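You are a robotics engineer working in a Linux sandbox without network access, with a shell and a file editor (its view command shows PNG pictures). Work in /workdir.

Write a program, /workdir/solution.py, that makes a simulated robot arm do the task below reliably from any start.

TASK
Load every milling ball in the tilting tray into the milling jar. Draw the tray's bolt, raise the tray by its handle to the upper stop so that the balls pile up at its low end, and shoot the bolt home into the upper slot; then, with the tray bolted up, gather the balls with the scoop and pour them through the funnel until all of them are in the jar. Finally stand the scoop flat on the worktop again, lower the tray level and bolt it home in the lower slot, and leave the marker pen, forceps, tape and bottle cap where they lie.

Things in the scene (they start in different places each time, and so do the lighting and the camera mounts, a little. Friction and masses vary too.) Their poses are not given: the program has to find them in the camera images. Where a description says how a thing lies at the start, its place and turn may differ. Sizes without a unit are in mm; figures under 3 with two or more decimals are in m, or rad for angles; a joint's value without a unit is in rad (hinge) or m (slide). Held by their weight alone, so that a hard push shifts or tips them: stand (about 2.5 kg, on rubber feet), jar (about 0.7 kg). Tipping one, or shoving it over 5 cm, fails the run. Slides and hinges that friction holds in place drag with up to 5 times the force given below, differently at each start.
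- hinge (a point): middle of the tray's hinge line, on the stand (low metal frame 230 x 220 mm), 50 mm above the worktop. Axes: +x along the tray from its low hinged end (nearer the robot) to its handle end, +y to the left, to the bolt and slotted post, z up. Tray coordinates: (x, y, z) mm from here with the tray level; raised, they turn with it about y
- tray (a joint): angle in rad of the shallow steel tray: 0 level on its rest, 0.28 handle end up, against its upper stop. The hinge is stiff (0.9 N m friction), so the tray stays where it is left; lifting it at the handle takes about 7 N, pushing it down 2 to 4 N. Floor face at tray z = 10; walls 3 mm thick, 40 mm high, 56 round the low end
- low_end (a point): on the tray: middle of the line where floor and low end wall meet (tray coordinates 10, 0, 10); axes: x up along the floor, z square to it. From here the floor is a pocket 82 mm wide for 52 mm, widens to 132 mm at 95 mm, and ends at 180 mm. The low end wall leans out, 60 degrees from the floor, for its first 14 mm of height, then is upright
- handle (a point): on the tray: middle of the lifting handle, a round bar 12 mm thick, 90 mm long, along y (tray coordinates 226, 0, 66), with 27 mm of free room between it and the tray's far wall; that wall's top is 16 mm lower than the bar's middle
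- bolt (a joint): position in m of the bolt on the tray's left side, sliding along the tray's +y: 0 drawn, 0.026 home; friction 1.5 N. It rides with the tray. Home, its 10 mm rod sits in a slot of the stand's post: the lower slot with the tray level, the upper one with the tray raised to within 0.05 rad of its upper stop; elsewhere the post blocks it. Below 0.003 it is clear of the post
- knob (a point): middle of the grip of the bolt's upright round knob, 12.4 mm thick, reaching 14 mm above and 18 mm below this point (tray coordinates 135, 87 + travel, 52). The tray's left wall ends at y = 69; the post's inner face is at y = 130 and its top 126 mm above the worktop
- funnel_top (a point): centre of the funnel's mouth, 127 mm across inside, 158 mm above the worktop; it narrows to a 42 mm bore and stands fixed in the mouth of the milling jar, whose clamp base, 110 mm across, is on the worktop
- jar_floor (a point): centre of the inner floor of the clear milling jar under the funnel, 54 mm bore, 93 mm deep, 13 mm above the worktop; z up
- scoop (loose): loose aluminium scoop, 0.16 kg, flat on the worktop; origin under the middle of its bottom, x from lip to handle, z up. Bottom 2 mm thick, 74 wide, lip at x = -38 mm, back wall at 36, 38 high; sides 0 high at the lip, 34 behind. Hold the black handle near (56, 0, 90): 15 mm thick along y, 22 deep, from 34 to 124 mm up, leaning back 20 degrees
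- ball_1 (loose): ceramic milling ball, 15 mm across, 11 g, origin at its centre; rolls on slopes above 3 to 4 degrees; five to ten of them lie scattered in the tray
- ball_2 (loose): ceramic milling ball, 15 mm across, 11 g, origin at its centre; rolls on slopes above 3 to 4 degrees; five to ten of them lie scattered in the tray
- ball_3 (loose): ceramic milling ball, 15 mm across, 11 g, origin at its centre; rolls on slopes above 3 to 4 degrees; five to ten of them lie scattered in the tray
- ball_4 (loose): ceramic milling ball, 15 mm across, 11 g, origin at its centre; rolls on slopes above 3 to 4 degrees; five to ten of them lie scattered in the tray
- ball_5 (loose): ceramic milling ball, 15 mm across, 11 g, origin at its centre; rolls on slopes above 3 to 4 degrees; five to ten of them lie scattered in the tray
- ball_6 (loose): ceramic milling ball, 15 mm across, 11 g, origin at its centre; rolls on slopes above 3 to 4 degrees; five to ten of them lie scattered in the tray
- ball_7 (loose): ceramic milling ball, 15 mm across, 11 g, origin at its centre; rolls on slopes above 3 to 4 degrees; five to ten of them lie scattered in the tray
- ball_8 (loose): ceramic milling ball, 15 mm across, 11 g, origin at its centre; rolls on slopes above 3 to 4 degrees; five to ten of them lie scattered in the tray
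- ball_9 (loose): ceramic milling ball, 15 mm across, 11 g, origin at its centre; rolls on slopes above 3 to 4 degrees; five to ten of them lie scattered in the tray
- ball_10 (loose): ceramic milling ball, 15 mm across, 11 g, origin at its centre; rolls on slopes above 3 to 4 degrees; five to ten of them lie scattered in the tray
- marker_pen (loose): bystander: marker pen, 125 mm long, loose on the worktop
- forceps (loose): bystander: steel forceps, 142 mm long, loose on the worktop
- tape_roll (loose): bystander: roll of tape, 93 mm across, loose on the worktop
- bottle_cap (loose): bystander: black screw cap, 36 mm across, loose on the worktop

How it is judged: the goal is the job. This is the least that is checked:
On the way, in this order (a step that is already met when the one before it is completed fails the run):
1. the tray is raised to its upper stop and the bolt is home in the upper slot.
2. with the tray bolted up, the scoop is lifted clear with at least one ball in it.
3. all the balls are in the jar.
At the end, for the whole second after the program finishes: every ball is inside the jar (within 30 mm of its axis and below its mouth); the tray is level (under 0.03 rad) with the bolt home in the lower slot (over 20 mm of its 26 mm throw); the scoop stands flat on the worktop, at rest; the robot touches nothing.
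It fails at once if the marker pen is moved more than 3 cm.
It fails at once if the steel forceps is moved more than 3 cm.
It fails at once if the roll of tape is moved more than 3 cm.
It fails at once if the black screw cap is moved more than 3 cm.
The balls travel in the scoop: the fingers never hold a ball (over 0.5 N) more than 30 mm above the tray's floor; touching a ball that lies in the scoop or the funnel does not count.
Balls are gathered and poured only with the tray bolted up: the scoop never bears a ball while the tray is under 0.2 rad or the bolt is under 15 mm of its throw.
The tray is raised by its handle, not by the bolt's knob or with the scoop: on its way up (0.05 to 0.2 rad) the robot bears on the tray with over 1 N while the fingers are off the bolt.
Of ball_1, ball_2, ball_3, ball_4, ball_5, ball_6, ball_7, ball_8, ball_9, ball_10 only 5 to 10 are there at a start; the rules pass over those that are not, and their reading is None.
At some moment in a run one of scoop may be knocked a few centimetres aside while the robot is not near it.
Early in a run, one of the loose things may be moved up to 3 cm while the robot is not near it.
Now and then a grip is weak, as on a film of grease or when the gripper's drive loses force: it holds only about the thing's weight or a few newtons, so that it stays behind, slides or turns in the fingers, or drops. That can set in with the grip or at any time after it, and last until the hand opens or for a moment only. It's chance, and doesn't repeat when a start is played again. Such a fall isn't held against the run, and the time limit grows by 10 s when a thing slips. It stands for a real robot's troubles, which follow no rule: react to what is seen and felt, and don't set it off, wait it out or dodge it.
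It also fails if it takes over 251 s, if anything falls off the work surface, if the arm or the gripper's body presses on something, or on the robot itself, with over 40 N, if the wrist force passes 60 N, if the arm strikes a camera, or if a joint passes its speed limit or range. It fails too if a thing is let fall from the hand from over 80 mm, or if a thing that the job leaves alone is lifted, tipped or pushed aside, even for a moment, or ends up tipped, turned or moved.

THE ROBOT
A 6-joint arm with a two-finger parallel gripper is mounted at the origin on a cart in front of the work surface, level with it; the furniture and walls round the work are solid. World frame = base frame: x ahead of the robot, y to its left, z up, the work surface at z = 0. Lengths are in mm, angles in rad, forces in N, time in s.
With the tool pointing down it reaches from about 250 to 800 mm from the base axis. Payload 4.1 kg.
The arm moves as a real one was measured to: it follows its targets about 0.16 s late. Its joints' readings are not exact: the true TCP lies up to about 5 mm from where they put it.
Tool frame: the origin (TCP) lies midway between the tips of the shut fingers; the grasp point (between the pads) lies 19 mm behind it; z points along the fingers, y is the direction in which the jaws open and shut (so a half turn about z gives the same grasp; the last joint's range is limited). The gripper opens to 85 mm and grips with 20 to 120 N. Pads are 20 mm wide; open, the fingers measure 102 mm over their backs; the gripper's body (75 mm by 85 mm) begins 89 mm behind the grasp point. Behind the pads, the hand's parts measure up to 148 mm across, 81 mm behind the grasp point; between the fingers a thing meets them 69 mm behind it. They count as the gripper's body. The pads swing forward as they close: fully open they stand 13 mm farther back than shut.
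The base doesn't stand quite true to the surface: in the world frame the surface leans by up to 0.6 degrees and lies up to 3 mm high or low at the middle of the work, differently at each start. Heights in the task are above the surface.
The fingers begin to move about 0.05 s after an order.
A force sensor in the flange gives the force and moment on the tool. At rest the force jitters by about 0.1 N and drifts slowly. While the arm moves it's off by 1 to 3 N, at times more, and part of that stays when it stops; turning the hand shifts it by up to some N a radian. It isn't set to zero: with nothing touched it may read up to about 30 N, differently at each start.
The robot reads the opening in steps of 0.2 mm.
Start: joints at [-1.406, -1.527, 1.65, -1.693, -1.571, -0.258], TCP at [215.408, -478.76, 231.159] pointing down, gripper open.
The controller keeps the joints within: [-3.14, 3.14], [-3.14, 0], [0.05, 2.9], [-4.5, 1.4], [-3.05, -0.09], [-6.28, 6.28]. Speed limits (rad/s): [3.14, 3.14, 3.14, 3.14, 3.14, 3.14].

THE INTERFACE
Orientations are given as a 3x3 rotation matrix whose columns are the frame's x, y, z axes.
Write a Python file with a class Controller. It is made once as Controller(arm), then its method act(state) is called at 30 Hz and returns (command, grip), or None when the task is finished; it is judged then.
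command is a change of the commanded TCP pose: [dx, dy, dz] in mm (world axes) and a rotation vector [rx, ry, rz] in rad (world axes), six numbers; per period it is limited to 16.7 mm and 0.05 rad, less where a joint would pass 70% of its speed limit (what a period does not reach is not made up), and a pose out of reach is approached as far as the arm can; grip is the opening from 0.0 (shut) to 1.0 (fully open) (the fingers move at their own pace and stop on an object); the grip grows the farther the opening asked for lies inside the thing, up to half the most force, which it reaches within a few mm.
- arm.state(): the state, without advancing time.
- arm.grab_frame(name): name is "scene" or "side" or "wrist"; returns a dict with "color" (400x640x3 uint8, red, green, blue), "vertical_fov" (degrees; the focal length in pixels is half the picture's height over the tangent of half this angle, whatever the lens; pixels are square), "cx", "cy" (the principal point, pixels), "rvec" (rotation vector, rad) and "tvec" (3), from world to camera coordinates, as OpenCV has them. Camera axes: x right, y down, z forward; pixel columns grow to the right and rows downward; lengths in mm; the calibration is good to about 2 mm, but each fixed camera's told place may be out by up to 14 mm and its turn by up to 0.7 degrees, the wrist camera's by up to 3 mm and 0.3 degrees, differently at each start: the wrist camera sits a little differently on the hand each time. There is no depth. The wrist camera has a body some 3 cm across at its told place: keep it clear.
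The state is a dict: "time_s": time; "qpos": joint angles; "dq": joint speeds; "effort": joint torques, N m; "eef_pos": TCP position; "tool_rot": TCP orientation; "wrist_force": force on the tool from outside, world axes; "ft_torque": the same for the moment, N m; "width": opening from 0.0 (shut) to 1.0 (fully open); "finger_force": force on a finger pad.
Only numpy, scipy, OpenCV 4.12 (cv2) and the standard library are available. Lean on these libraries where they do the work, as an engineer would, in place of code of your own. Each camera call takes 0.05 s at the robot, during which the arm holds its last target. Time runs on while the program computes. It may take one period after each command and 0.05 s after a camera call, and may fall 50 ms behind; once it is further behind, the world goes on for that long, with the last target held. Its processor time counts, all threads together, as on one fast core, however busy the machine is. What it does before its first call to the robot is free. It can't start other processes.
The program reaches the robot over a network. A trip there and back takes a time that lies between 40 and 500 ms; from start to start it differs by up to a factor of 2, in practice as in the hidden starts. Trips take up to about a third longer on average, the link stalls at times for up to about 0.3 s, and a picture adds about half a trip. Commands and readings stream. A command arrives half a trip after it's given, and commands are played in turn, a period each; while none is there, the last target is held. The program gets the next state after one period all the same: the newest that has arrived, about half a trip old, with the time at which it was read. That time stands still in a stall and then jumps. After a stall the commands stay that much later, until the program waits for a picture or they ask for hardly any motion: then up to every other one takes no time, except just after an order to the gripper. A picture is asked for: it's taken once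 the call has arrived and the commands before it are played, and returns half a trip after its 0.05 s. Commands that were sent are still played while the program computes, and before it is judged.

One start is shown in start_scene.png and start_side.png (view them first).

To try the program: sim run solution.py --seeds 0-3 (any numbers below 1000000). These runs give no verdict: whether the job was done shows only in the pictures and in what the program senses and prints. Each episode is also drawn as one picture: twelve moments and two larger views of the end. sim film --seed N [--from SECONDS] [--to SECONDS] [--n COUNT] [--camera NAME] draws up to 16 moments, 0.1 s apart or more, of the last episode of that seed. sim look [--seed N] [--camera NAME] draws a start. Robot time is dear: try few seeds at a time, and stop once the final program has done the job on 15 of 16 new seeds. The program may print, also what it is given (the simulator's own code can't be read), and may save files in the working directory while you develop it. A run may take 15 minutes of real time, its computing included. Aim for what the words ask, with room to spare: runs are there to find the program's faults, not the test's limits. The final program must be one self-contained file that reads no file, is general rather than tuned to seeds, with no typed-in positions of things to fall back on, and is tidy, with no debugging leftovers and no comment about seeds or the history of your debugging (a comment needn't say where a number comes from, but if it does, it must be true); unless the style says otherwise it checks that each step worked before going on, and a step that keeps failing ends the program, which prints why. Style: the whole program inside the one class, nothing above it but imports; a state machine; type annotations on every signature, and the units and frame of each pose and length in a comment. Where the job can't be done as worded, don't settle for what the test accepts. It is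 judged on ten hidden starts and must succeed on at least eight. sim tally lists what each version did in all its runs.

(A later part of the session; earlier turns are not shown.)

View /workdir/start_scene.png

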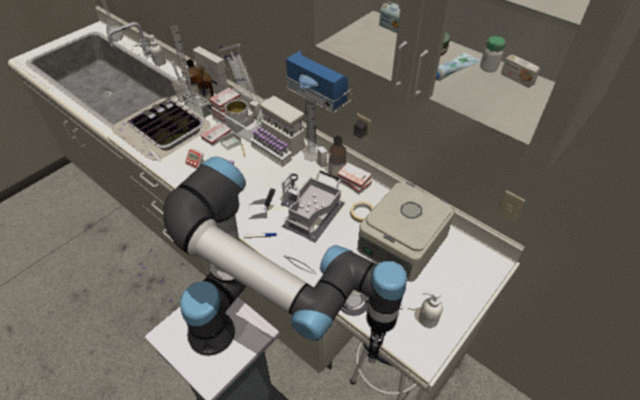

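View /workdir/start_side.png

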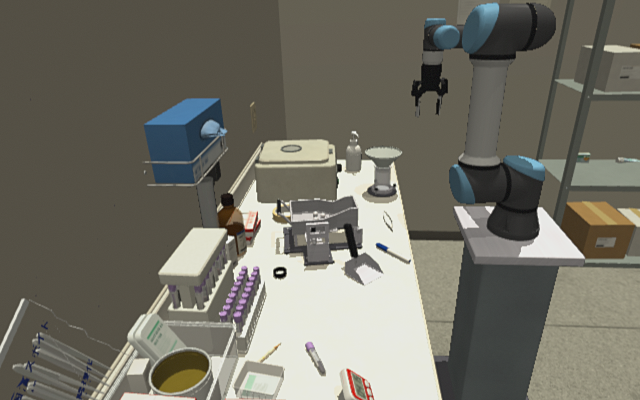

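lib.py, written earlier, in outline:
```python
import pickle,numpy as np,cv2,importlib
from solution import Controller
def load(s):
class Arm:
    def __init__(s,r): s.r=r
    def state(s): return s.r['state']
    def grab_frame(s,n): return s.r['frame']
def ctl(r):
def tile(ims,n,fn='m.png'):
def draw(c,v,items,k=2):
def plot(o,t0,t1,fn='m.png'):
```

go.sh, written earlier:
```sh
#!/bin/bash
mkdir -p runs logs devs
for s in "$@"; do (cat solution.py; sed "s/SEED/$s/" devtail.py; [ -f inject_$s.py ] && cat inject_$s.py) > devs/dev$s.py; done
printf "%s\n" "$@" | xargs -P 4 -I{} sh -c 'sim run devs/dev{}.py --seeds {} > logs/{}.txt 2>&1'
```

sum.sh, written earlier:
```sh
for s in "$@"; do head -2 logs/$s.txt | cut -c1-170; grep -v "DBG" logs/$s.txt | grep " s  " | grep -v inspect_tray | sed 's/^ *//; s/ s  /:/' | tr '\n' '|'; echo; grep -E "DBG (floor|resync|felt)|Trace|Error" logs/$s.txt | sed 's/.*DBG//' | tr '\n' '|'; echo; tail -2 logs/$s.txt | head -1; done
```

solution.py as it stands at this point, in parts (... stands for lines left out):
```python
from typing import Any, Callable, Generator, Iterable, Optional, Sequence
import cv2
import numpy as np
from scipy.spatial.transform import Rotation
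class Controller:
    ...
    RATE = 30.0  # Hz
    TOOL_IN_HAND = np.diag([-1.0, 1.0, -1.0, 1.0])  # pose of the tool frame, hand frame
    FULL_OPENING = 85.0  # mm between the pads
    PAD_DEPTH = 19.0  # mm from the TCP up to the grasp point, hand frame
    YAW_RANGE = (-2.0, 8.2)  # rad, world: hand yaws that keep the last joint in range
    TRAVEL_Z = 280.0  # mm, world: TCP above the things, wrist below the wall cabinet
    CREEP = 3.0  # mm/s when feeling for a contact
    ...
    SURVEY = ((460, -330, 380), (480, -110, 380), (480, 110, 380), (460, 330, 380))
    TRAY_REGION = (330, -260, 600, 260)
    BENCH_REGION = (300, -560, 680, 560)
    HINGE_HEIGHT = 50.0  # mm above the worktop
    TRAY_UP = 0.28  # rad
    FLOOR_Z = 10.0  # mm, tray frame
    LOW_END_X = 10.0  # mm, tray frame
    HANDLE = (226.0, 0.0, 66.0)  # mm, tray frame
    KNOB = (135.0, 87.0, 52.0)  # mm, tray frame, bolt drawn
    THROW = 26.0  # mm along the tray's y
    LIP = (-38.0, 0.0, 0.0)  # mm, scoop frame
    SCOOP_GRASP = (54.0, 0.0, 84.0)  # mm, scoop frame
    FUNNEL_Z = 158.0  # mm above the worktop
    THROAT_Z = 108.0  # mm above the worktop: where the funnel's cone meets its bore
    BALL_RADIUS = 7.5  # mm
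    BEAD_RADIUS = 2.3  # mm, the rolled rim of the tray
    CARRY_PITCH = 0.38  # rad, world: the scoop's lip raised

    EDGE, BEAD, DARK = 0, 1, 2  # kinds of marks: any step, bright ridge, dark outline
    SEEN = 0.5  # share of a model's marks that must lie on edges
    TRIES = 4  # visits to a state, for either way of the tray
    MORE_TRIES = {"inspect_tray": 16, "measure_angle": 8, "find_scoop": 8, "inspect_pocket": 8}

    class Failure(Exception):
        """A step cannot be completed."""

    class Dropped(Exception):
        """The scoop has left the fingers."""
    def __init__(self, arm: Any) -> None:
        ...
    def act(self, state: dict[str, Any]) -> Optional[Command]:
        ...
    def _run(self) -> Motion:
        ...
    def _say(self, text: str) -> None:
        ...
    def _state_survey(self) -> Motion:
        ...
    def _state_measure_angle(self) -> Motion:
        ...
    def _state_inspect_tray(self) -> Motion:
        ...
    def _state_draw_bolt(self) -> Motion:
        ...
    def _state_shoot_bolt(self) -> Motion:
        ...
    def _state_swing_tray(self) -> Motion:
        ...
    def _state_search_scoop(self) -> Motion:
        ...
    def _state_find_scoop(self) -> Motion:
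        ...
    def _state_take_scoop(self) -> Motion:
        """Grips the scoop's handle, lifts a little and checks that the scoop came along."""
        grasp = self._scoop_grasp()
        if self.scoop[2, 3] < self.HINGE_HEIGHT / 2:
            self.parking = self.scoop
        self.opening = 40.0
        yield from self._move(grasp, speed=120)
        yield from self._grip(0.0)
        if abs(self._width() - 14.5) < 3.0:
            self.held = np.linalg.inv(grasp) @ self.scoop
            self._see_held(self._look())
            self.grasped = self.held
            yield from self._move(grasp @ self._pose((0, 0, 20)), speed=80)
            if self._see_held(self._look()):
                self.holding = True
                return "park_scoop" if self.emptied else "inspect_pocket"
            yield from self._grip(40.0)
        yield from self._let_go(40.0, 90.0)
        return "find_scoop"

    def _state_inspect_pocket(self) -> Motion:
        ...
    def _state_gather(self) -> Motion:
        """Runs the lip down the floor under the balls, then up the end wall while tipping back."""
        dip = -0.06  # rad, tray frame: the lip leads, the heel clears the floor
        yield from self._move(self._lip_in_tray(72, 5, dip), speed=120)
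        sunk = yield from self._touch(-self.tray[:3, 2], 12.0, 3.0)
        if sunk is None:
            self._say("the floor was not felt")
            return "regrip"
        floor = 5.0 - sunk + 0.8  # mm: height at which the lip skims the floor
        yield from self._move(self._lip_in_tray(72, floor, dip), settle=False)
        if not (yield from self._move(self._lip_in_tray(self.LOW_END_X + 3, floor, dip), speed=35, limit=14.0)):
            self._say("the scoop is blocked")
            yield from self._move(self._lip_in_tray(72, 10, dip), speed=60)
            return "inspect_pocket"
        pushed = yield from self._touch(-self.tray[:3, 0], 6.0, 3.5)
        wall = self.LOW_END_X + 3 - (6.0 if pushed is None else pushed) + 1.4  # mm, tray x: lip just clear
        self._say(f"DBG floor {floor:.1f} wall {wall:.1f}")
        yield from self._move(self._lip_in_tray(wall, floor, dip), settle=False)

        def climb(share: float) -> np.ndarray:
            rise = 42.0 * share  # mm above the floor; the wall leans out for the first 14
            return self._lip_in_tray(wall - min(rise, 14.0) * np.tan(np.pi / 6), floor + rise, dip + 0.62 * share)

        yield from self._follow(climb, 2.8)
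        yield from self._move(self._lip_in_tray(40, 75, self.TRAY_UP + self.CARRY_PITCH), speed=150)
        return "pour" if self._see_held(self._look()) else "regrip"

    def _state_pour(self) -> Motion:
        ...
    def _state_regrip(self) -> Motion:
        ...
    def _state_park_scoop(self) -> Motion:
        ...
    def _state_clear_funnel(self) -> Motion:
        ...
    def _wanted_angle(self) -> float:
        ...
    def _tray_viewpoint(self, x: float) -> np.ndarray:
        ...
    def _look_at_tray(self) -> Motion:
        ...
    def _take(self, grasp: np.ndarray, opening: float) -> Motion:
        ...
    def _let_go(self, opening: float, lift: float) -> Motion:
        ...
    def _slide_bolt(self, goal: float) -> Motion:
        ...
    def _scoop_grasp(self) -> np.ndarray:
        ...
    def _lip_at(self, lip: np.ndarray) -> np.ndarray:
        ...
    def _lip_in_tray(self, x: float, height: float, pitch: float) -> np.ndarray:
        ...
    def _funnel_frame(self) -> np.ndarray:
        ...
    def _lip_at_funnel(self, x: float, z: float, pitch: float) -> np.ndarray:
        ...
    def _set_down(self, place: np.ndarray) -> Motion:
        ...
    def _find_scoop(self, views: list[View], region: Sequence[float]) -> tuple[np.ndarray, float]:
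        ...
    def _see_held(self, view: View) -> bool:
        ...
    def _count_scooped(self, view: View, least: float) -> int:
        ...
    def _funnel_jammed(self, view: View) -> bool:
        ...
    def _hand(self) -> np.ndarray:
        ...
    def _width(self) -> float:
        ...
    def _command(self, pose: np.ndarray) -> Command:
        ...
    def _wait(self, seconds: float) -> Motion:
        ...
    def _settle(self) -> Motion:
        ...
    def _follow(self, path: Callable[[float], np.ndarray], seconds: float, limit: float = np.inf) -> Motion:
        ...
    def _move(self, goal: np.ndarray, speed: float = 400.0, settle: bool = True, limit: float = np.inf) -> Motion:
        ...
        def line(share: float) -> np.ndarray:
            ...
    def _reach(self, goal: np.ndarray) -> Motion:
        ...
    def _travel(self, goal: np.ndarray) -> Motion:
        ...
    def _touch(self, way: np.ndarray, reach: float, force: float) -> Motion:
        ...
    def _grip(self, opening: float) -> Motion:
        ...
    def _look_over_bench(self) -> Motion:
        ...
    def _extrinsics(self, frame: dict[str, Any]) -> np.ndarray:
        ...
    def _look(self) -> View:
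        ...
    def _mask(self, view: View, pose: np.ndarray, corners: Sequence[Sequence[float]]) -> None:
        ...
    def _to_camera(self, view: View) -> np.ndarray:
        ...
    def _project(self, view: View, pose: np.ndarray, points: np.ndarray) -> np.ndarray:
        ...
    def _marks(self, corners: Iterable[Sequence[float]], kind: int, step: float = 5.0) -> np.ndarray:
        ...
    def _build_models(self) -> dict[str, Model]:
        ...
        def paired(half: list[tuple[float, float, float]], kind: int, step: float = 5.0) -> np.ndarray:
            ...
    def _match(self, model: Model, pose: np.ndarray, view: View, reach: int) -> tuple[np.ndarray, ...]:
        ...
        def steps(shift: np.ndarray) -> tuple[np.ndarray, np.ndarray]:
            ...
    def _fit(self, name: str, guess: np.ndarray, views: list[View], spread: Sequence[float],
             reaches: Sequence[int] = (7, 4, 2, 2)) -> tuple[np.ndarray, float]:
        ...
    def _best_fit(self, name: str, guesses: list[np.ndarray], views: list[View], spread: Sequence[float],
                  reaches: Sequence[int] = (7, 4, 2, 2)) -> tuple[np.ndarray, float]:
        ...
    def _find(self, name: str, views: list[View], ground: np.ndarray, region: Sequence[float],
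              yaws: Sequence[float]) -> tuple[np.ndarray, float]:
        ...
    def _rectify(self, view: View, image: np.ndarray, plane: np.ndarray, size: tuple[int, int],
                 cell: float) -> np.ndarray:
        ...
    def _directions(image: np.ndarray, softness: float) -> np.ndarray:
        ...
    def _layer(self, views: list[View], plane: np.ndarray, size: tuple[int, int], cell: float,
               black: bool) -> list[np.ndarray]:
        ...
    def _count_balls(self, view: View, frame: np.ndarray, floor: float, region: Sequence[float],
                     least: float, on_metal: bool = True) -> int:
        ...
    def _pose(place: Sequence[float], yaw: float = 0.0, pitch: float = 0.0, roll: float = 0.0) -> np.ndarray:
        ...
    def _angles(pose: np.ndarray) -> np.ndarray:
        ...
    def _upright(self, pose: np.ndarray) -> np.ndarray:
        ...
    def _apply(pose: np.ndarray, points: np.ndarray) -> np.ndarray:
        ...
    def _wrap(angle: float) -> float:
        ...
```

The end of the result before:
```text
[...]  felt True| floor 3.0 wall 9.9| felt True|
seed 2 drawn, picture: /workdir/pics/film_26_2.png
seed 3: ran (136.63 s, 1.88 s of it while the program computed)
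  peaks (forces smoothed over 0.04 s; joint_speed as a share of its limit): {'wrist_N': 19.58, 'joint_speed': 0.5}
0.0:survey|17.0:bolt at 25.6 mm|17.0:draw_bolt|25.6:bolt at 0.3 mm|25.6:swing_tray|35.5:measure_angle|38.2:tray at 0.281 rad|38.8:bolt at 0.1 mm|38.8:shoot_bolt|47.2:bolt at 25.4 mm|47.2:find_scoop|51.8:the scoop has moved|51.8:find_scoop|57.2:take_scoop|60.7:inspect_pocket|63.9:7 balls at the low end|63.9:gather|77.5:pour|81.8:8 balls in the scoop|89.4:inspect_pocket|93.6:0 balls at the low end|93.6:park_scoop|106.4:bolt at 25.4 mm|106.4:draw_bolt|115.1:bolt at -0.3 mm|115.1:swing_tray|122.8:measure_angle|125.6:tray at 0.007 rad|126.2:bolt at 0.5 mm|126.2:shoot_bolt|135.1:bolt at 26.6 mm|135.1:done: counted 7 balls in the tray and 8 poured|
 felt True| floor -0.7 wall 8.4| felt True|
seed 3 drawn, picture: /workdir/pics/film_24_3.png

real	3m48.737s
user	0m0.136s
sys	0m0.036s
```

```bash
cd /workdir; cat > ends.py <<'E'
from lib import *
import sys,re
rows=[]
for s in sys.argv[1:]:
    fn=re.search(r'picture: (\S+)',open(f'logs/{s}.txt').read())[1];f=cv2.imread(fn)
    N=named(load(s));ims=[]
    g=lambda nm:[r for n,r in N if n==nm]
    for r in (g('inspect_pocket')[:1]+g('pour')[:1]+g('pour')[-1:]+g('inspect_pocket')[-1:]):
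        ims.append(cv2.resize(r['frame']['color'][0:240,230:410,::-1],(225,300)))
    while len(ims)<4: ims.append(np.zeros((300,225,3),'uint8'))
    ims+=[cv2.resize(f[675:,:600],(400,300)),cv2.resize(f[800:1125,700:1130],(400,300))]
    im=np.hstack(ims);cv2.putText(im,s,(5,25),0,.9,(0,0,255),2);rows.append(im)
tile(rows,1)
E
python3 ends.py 8 1 2 3; python3 -c "
from lib import *
plot(load(1),68,113,'m2.png')"; grep -h "DBG balls" logs/{8,1,2,3}.txt | cut -c14-
```

View /workdir/m.png

View /workdir/m2.png

```text
 DBG balls [1.11 1.03 1.02 0.83 0.75 0.72 0.71] next 0.25
 DBG balls [1.   0.98 0.91 0.59 0.58 0.53 0.46] next 0.01
 DBG balls [] next 0.00
 DBG balls [] next 0.18
 DBG balls [] next 0.19
 DBG balls [] next 0.10
 DBG balls [1.1  1.07 1.05 1.   0.77] next 0.10
 DBG balls [0.84 0.82 0.78 0.75 0.73] next 0.09
 DBG balls [] next 0.04
 DBG balls [] next 0.10
 DBG balls [] next 0.09
 DBG balls [] next 0.20
 DBG balls [1.12 0.87 0.8  0.8  0.79 0.79] next 0.18
 DBG balls [0.95 0.9  0.75 0.71 0.68 0.62] next 0.04
 DBG balls [] next 0.07
 DBG balls [] next 0.17
 DBG balls [] next 0.14
 DBG balls [] next 0.04
 DBG balls [0.99 0.99 0.98 0.93 0.92 0.76 0.5 ] next 0.23
 DBG balls [0.98 0.95 0.86 0.85 0.84 0.83 0.81 0.71] next 0.05
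 DBG balls [] next 0.01
 DBG balls [] next 0.08
 DBG balls [] next 0.08
 DBG balls [] next 0.30
```

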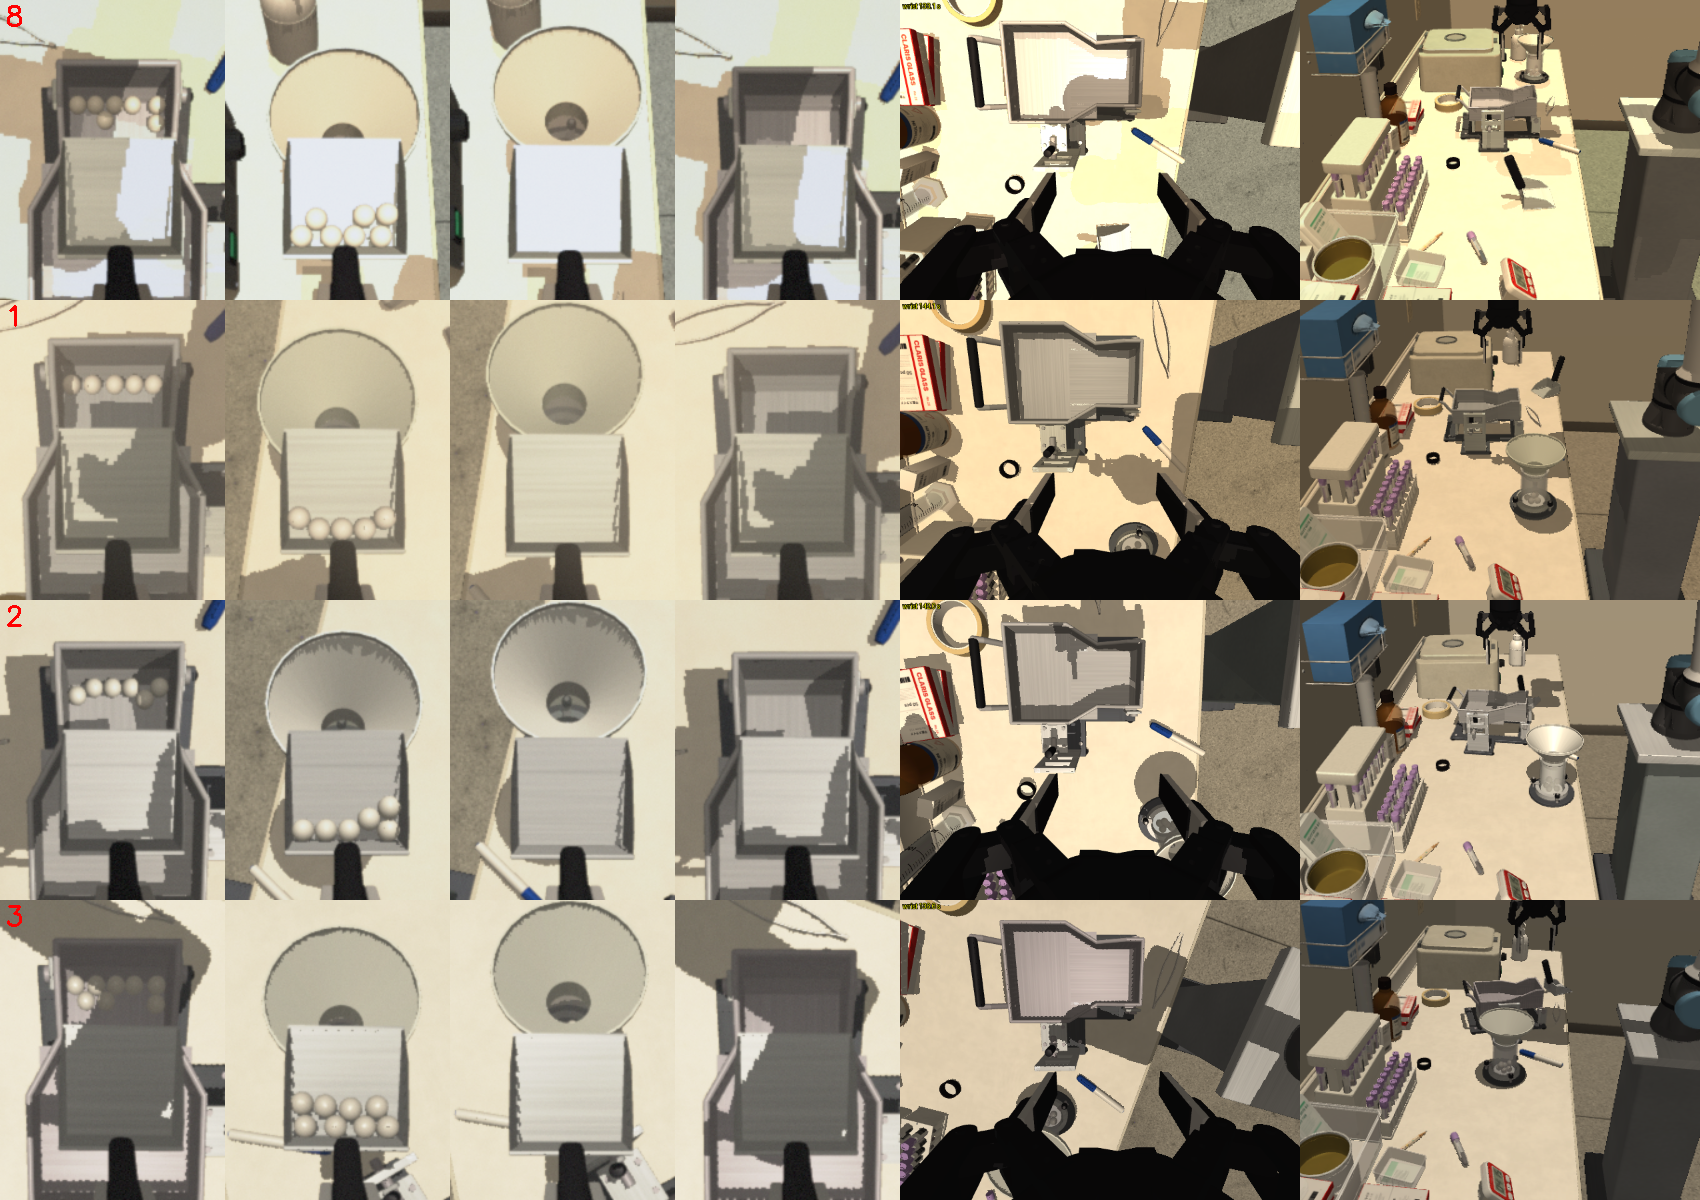

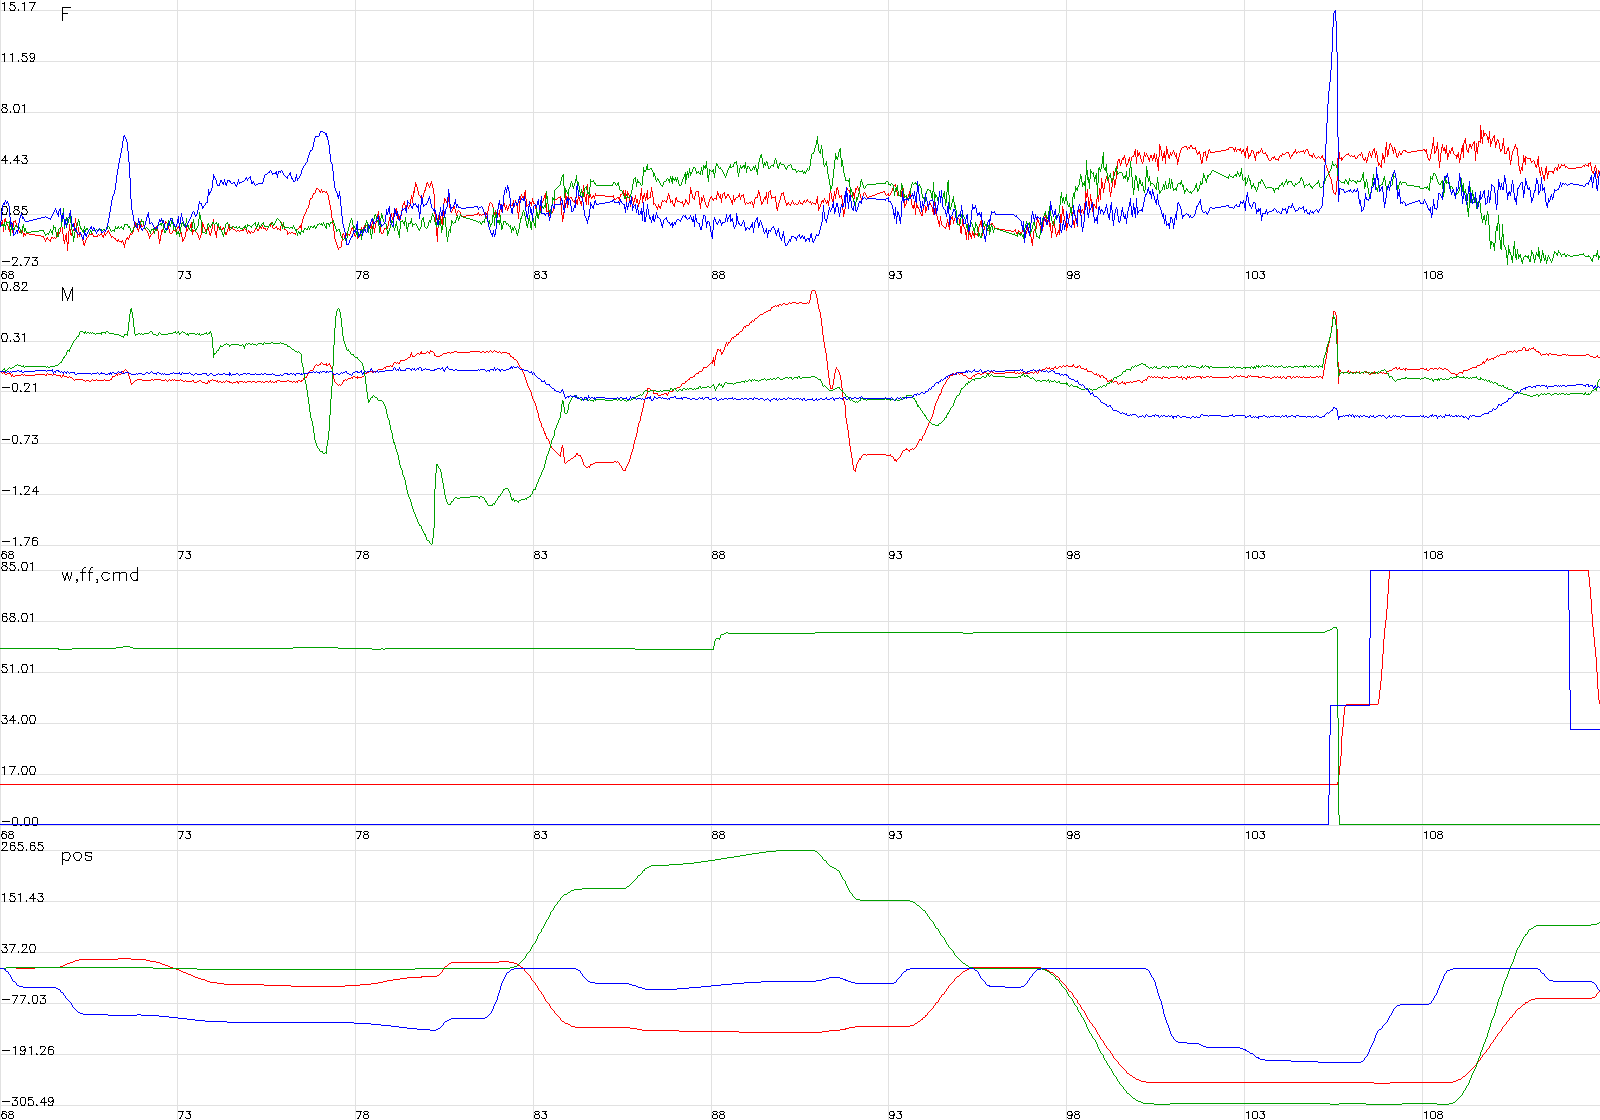

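```bash
cd /workdir; python3 - <<'E'
s=open('solution.py').read()
def rep(a,b):
    global s
    assert s.count(a)==1,(s.count(a),a)
    s=s.replace(a,b)
rep("self._lip_in_tray(72, 5, dip), speed=120)","self._lip_in_tray(72, 9, dip), speed=120)")
rep("self._touch(-self.tray[:3, 2], 12.0, 3.0)","self._touch(-self.tray[:3, 2], 16.0, 3.0)")
rep("""        floor = 5.0 - sunk + 0.8  # mm: height at which the lip skims the floor
""","""        self.held = self._pose((0, 0, sunk - 9)) @ self.held  # touch knows the depth better than sight
        floor = 1.1  # mm: height at which the lip skims the floor
""")
rep('DBG floor {floor:.1f}','DBG floor {9 - sunk:.1f}')
open('solution.py','w').write(s)
E
cat > inj_base.py <<'E'

Dev = Controller
class Controller(Dev):
    cur = ''; since = 0; seen = None; weak = None; fired = None
    def _say(s, t):
        super()._say(t)
        if ' ' not in t:
            s.seen = s.seen or {}; s.seen[t] = s.seen.get(t, 0) + 1; s.cur = t; s.since = s.state['time_s']
    def act(s, st):
        r = super().act(st)
        if r is None: return r
        s.fired = s.fired or set()
        for k, (state, n, delay, dur, mm) in enumerate(EVENTS):
            if k not in s.fired and s.cur == state and s.seen[state] == n and st['time_s'] - s.since >= delay and r[1] * 85 < 12:
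                s.fired.add(k); s.weak = (st['time_s'] + dur, mm); print('INJECT', state, st['time_s'])
        if s.weak:
            if r[1] * 85 > 20 or st['time_s'] > s.weak[0]: s.weak = None
            else: return r[0], s.weak[1] / 85
        return r
E
(cat inj_base.py; echo "EVENTS=[('draw_bolt',1,0,99,11.9),('swing_tray',1,4.3,99,12.5),('take_scoop',1,0,99,14.6)]") > inject_4.py
(cat inj_base.py; echo "EVENTS=[('inspect_pocket',1,1.5,0.5,14.55),('shoot_bolt',1,3.6,99,12.5)]") > inject_5.py
(cat inj_base.py; echo "EVENTS=[('gather',1,5.0,99,14.6)]") > inject_6.py
cat > inject_7.py <<'E'

Dev = Controller
class Controller(Dev):
    once = 0
    def _funnel_jammed(s, v):
        r = super()._funnel_jammed(v); s.once += 1
        return r or s.once == 1
    def _lip_in_tray(s, x, h, p):
        return super()._lip_in_tray(x + (16 if s.pours == 0 and x < 30 else 0), h, p)
E
./go.sh 4 5 6 7; bash sum.sh 4 5 6 7; grep -E "INJECT|DBG held|DBG scoop" logs/{4,5,6}.txt | cut -c1-130
```

```text
seed 4: ran (154.72 s, 2.35 s of it while the program computed)
  peaks (forces smoothed over 0.04 s; joint_speed as a share of its limit): {'wrist_N': 25.74, 'joint_speed': 0.53}
0.0:survey|16.1:bolt at 24.1 mm|16.1:draw_bolt|24.8:bolt at 0.7 mm|24.8:swing_tray|35.1:measure_angle|37.9:tray at 0.276 rad|38.5:bolt at 0.3 mm|38.5:shoot_bolt|47.1:bolt at 25.7 mm|47.1:find_scoop|54.8:take_scoop|59.7:find_scoop|64.8:take_scoop|69.7:find_scoop|74.7:take_scoop|78.4:inspect_pocket|82.0:9 balls at the low end|82.0:gather|95.7:pour|98.7:9 balls in the scoop|106.3:inspect_pocket|109.5:0 balls at the low end|109.5:park_scoop|124.5:bolt at 25.7 mm|124.5:draw_bolt|133.1:bolt at -0.1 mm|133.1:swing_tray|140.8:measure_angle|143.6:tray at 0.003 rad|144.2:bolt at 0.5 mm|144.2:shoot_bolt|153.1:bolt at 26.7 mm|153.1:done: counted 9 balls in the tray and 9 poured|
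 felt False| floor 2.8 wall 9.5| felt True|
seed 4 drawn, picture: /workdir/pics/film_28_4.png
seed 5: ran (149.75 s, 1.88 s of it while the program computed)
  peaks (forces smoothed over 0.04 s; joint_speed as a share of its limit): {'wrist_N': 21.82, 'joint_speed': 0.67}
0.0:survey|16.1:bolt at 23.8 mm|16.1:draw_bolt|24.6:bolt at 1.0 mm|24.6:swing_tray|33.8:measure_angle|36.6:tray at 0.286 rad|37.2:bolt at 0.7 mm|37.2:shoot_bolt|44.9:measure_angle|47.6:tray at 0.280 rad|48.1:bolt at 9.2 mm|48.1:shoot_bolt|56.8:bolt at 26.9 mm|56.8:find_scoop|61.3:the scoop has moved|61.3:find_scoop|66.5:take_scoop|69.9:inspect_pocket|73.7:6 balls at the low end|73.7:gather|87.1:pour|91.1:6 balls in the scoop|98.8:inspect_pocket|102.8:0 balls at the low end|102.8:park_scoop|118.5:bolt at 26.7 mm|118.5:draw_bolt|127.1:bolt at 0.1 mm|127.1:swing_tray|135.1:measure_angle|137.9:tray at 0.006 rad|138.8:bolt at 1.2 mm|138.8:shoot_bolt|148.2:bolt at 27.4 mm|148.2:done: counted 6 balls in the tray and 6 poured|
 felt True| floor 2.6 wall 9.8| resync| felt True|
seed 5 drawn, picture: /workdir/pics/film_29_5.png
seed 6: ran (176.1 s, 2.57 s of it while the program computed)
  peaks (forces smoothed over 0.04 s; joint_speed as a share of its limit): {'wrist_N': 31.71, 'joint_speed': 0.53}
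0.0:survey|17.8:bolt at 23.9 mm|17.8:draw_bolt|26.9:bolt at 0.7 mm|26.9:swing_tray|37.0:measure_angle|39.9:tray at 0.281 rad|40.5:bolt at 0.7 mm|40.5:shoot_bolt|49.8:bolt at 26.6 mm|49.8:find_scoop|56.5:take_scoop|60.4:inspect_pocket|64.1:7 balls at the low end|64.1:gather|78.3:regrip|84.8:find_scoop|88.0:the scoop has moved|88.0:find_scoop|93.3:take_scoop|97.1:inspect_pocket|99.7:5 balls at the low end|99.7:gather|114.2:pour|118.0:7 balls in the scoop|125.6:inspect_pocket|129.2:0 balls at the low end|129.2:park_scoop|143.2:bolt at 25.6 mm|143.2:draw_bolt|152.4:bolt at 0.9 mm|152.4:swing_tray|160.7:measure_angle|163.7:tray at 0.005 rad|164.5:bolt at 0.7 mm|164.5:shoot_bolt|174.4:bolt at 26.8 mm|174.4:done: counted 7 balls in the tray and 7 poured|
 felt True| floor 1.8 wall 9.2| floor 2.7 wall 9.1| felt True|
seed 6 drawn, picture: /workdir/pics/film_30_6.png
seed 7: ran (233.07 s, 2.95 s of it while the program computed)
  peaks (forces smoothed over 0.04 s; joint_speed as a share of its limit): {'wrist_N': 20.73, 'joint_speed': 0.62}
0.0:survey|18.3:bolt at 24.1 mm|18.3:draw_bolt|27.1:bolt at 0.9 mm|27.1:swing_tray|36.9:measure_angle|39.9:tray at 0.264 rad|40.7:bolt at 0.6 mm|40.7:shoot_bolt|49.8:bolt at 26.7 mm|49.8:find_scoop|54.8:the scoop has moved|54.8:find_scoop|60.9:take_scoop|64.9:inspect_pocket|68.7:9 balls at the low end|68.7:gather|82.4:pour|86.5:0 balls in the scoop|94.2:inspect_pocket|98.2:4 balls at the low end|98.2:park_scoop|109.0:clear_funnel|141.7:bolt at 26.6 mm|141.7:find_scoop|148.4:take_scoop|152.4:inspect_pocket|156.2:4 balls at the low end|156.2:gather|170.9:pour|175.0:9 balls in the scoop|182.8:inspect_pocket|186.8:0 balls at the low end|186.8:park_scoop|200.9:bolt at 26.1 mm|200.9:draw_bolt|209.9:bolt at 0.2 mm|209.9:swing_tray|218.1:measure_angle|221.1:tray at 0.010 rad|221.9:bolt at 0.8 mm|221.9:shoot_bolt|231.3:bolt at 27.3 mm|231.3:done: counted 9 balls in the tray and 9 poured|
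 felt True| floor 1.6 wall 8.4| floor 1.4 wall 8.4| felt True|
seed 7 drawn, picture: /workdir/pics/film_27_7.png
logs/4.txt:       9.8 s  DBG scoop [ 491.12 -185.17    2.48] [-89.97  -0.07   0.02] 0.86
logs/4.txt:    INJECT draw_bolt 18.4417
logs/4.txt:    INJECT swing_tray 29.0917
logs/4.txt:      53.3 s  DBG scoop [ 487.46 -185.26    5.62] [-90.12  -0.06  -0.04] 0.79
logs/4.txt:    INJECT take_scoop 56.45
logs/4.txt:      57.0 s  DBG held [-54.94  -0.26 -63.35] [0.08 0.55 0.06] 0.67 0.67 ff 8
logs/4.txt:      58.3 s  DBG held [-54.7  -0.2 -63.1] [0.09 0.34 0.15] 0.71 0.73 ff 8
logs/4.txt:      63.3 s  DBG scoop [ 488.13 -193.28    5.78] [-93.04  -0.03  -0.02] 0.80
logs/4.txt:      67.0 s  DBG held [-54.58  -0.37 -63.84] [0.11 0.25 0.03] 0.69 0.70 ff 60
logs/4.txt:      68.3 s  DBG held [-49.47  -0.47 -79.06] [ 0.07 -3.75  0.05] 0.76 0.78 ff 15
logs/4.txt:      73.2 s  DBG scoop [ 487.38 -197.18    6.45] [-92.63  -0.02  -0.01] 0.79
logs/4.txt:      77.1 s  DBG held [-54.92  -0.33 -63.86] [0.09 0.53 0.04] 0.70 0.70 ff 60
logs/4.txt:      78.4 s  DBG held [-54.75  -0.3  -63.78] [0.12 0.36 0.08] 0.69 0.72 ff 59
logs/4.txt:      82.0 s  DBG held [-54.32  -0.25 -63.99] [ 0.08 -0.04  0.1 ] 0.80 0.77 ff 59
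logs/4.txt:      95.7 s  DBG held [-54.31  -0.21 -65.23] [ 0.05 -0.05  0.12] 0.78 0.78 ff 59
logs/4.txt:      98.7 s  DBG held [-54.22  -0.22 -64.01] [ 0.15 -0.18  0.12] 0.79 0.83 ff 59
logs/4.txt:     106.3 s  DBG held [-52.03  -0.3  -65.35] [ 0.25 -1.79  0.11] 0.81 0.85 ff 63
logs/4.txt:     109.5 s  DBG held [-52.01  -0.36 -65.12] [ 0.22 -1.88  0.08] 0.82 0.83 ff 63
logs/4.txt:     113.8 s  DBG held [-51.78  -0.3  -65.46] [ 0.19 -2.24  0.1 ] 0.77 0.77 ff 63
logs/4.txt:     119.3 s  DBG scoop [ 488.49 -198.7     1.75] [-93.29  -0.    -0.03] 0.81
logs/5.txt:       9.7 s  DBG scoop [518.07 478.13  -0.7 ] [66.74 -0.    0.01] 0.84
logs/5.txt:    INJECT shoot_bolt 40.7833
logs/5.txt:      61.3 s  DBG scoop [576.52 460.95   4.94] [45.28 -0.06  0.01] 0.80
logs/5.txt:      65.0 s  DBG scoop [575.84 461.52   2.8 ] [44.17 -0.07 -0.03] 0.76
logs/5.txt:      68.6 s  DBG held [-54.15   0.11 -63.8 ] [ 0.08 -0.1   0.05] 0.78 0.78 ff 60
logs/5.txt:      69.9 s  DBG held [-45.18   0.12 -67.38] [ 0.04 -6.03  0.06] 0.80 0.80 ff 65
logs/5.txt:    INJECT inspect_pocket 71.4583
logs/5.txt:      73.7 s  DBG held [-45.2    0.17 -67.61] [-0.   -6.02  0.  ] 0.86 0.84 ff 59
logs/5.txt:      87.1 s  DBG held [-45.25   0.13 -67.39] [-0.11 -5.99 -0.  ] 0.80 0.80 ff 59
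logs/5.txt:      91.1 s  DBG held [-45.3    0.05 -67.56] [-0.14 -5.91 -0.01] 0.84 0.85 ff 59
logs/5.txt:      98.8 s  DBG held [-41.91   0.05 -68.42] [-0.1  -7.84 -0.01] 0.78 0.78 ff 64
logs/5.txt:     102.8 s  DBG held [-41.99   0.09 -68.52] [-0.17 -7.69 -0.  ] 0.85 0.81 ff 65
logs/5.txt:     110.1 s  DBG held [-41.62   0.03 -68.68] [-0.15 -8.   -0.01] 0.78 0.79 ff 64
logs/5.txt:     114.8 s  DBG scoop [576.58 462.44  -0.63] [43.75  0.   -0.  ] 0.85
logs/6.txt:      10.5 s  DBG scoop [507.69 383.75  -0.27] [-4.97 -0.08  0.01] 0.87
logs/6.txt:      54.9 s  DBG scoop [504.87 382.73   3.43] [-5.65 -0.02 -0.  ] 0.78
logs/6.txt:      58.9 s  DBG held [-54.43   0.07 -64.42] [-0.03  0.15  0.07] 0.64 0.66 ff 60
logs/6.txt:      60.4 s  DBG held [-54.19  -0.03 -64.19] [ 0.04 -0.16  0.09] 0.69 0.67 ff 59
logs/6.txt:      64.1 s  DBG held [-55.05  -0.15 -63.15] [0.03 0.33 0.06] 0.79 0.78 ff 59
logs/6.txt:    INJECT gather 69.0667
logs/6.txt:      78.3 s  DBG held [-54.87  -0.31 -62.93] [0.12 0.32 0.13] 0.79 0.76 ff 13
logs/6.txt:      80.2 s  DBG held [-54.04  -0.2  -62.26] [ 0.03 -0.25  0.19] 0.82 0.86 ff 13
logs/6.txt:      88.0 s  DBG scoop [445.86  14.43   2.77] [179.08   0.    -0.  ] 0.36
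logs/6.txt:      88.0 s  DBG scoop [507.46  12.6   80.21] [  1.87 -15.99  -0.87] 0.76
logs/6.txt:      91.5 s  DBG scoop [543.43  74.23   2.8 ] [-101.61    0.01   -0.01] 0.35
logs/6.txt:      91.5 s  DBG scoop [507.84  12.64  80.17] [  1.49 -15.96  -0.75] 0.78
logs/6.txt:      95.7 s  DBG held [-55.25   0.   -62.78] [-0.07  0.89  0.01] 0.77 0.75 ff 59
logs/6.txt:      97.1 s  DBG held [-54.36   0.01 -62.57] [-0.14  0.42  0.01] 0.69 0.69 ff 61
logs/6.txt:      99.7 s  DBG held [-54.55  -0.17 -62.66] [-0.08  0.5  -0.02] 0.78 0.79 ff 61
logs/6.txt:     114.2 s  DBG held [-54.53  -0.2  -63.25] [-0.03  0.58 -0.02] 0.78 0.79 ff 61
logs/6.txt:     118.0 s  DBG held [-54.57  -0.17 -62.7 ] [0.   0.61 0.01] 0.83 0.88 ff 61
logs/6.txt:     125.6 s  DBG held [-51.42  -0.2  -64.9 ] [ 0.03 -1.54  0.01] 0.83 0.86 ff 66
logs/6.txt:     129.2 s  DBG held [-51.15  -0.19 -65.32] [-0.03 -1.78  0.01] 0.79 0.81 ff 66
logs/6.txt:     133.6 s  DBG held [-50.62  -0.22 -65.3 ] [ 0.01 -2.27  0.01] 0.74 0.74 ff 66
logs/6.txt:     139.1 s  DBG scoop [506.06 382.9    2.67] [-5.53  0.01  0.02] 0.80
```

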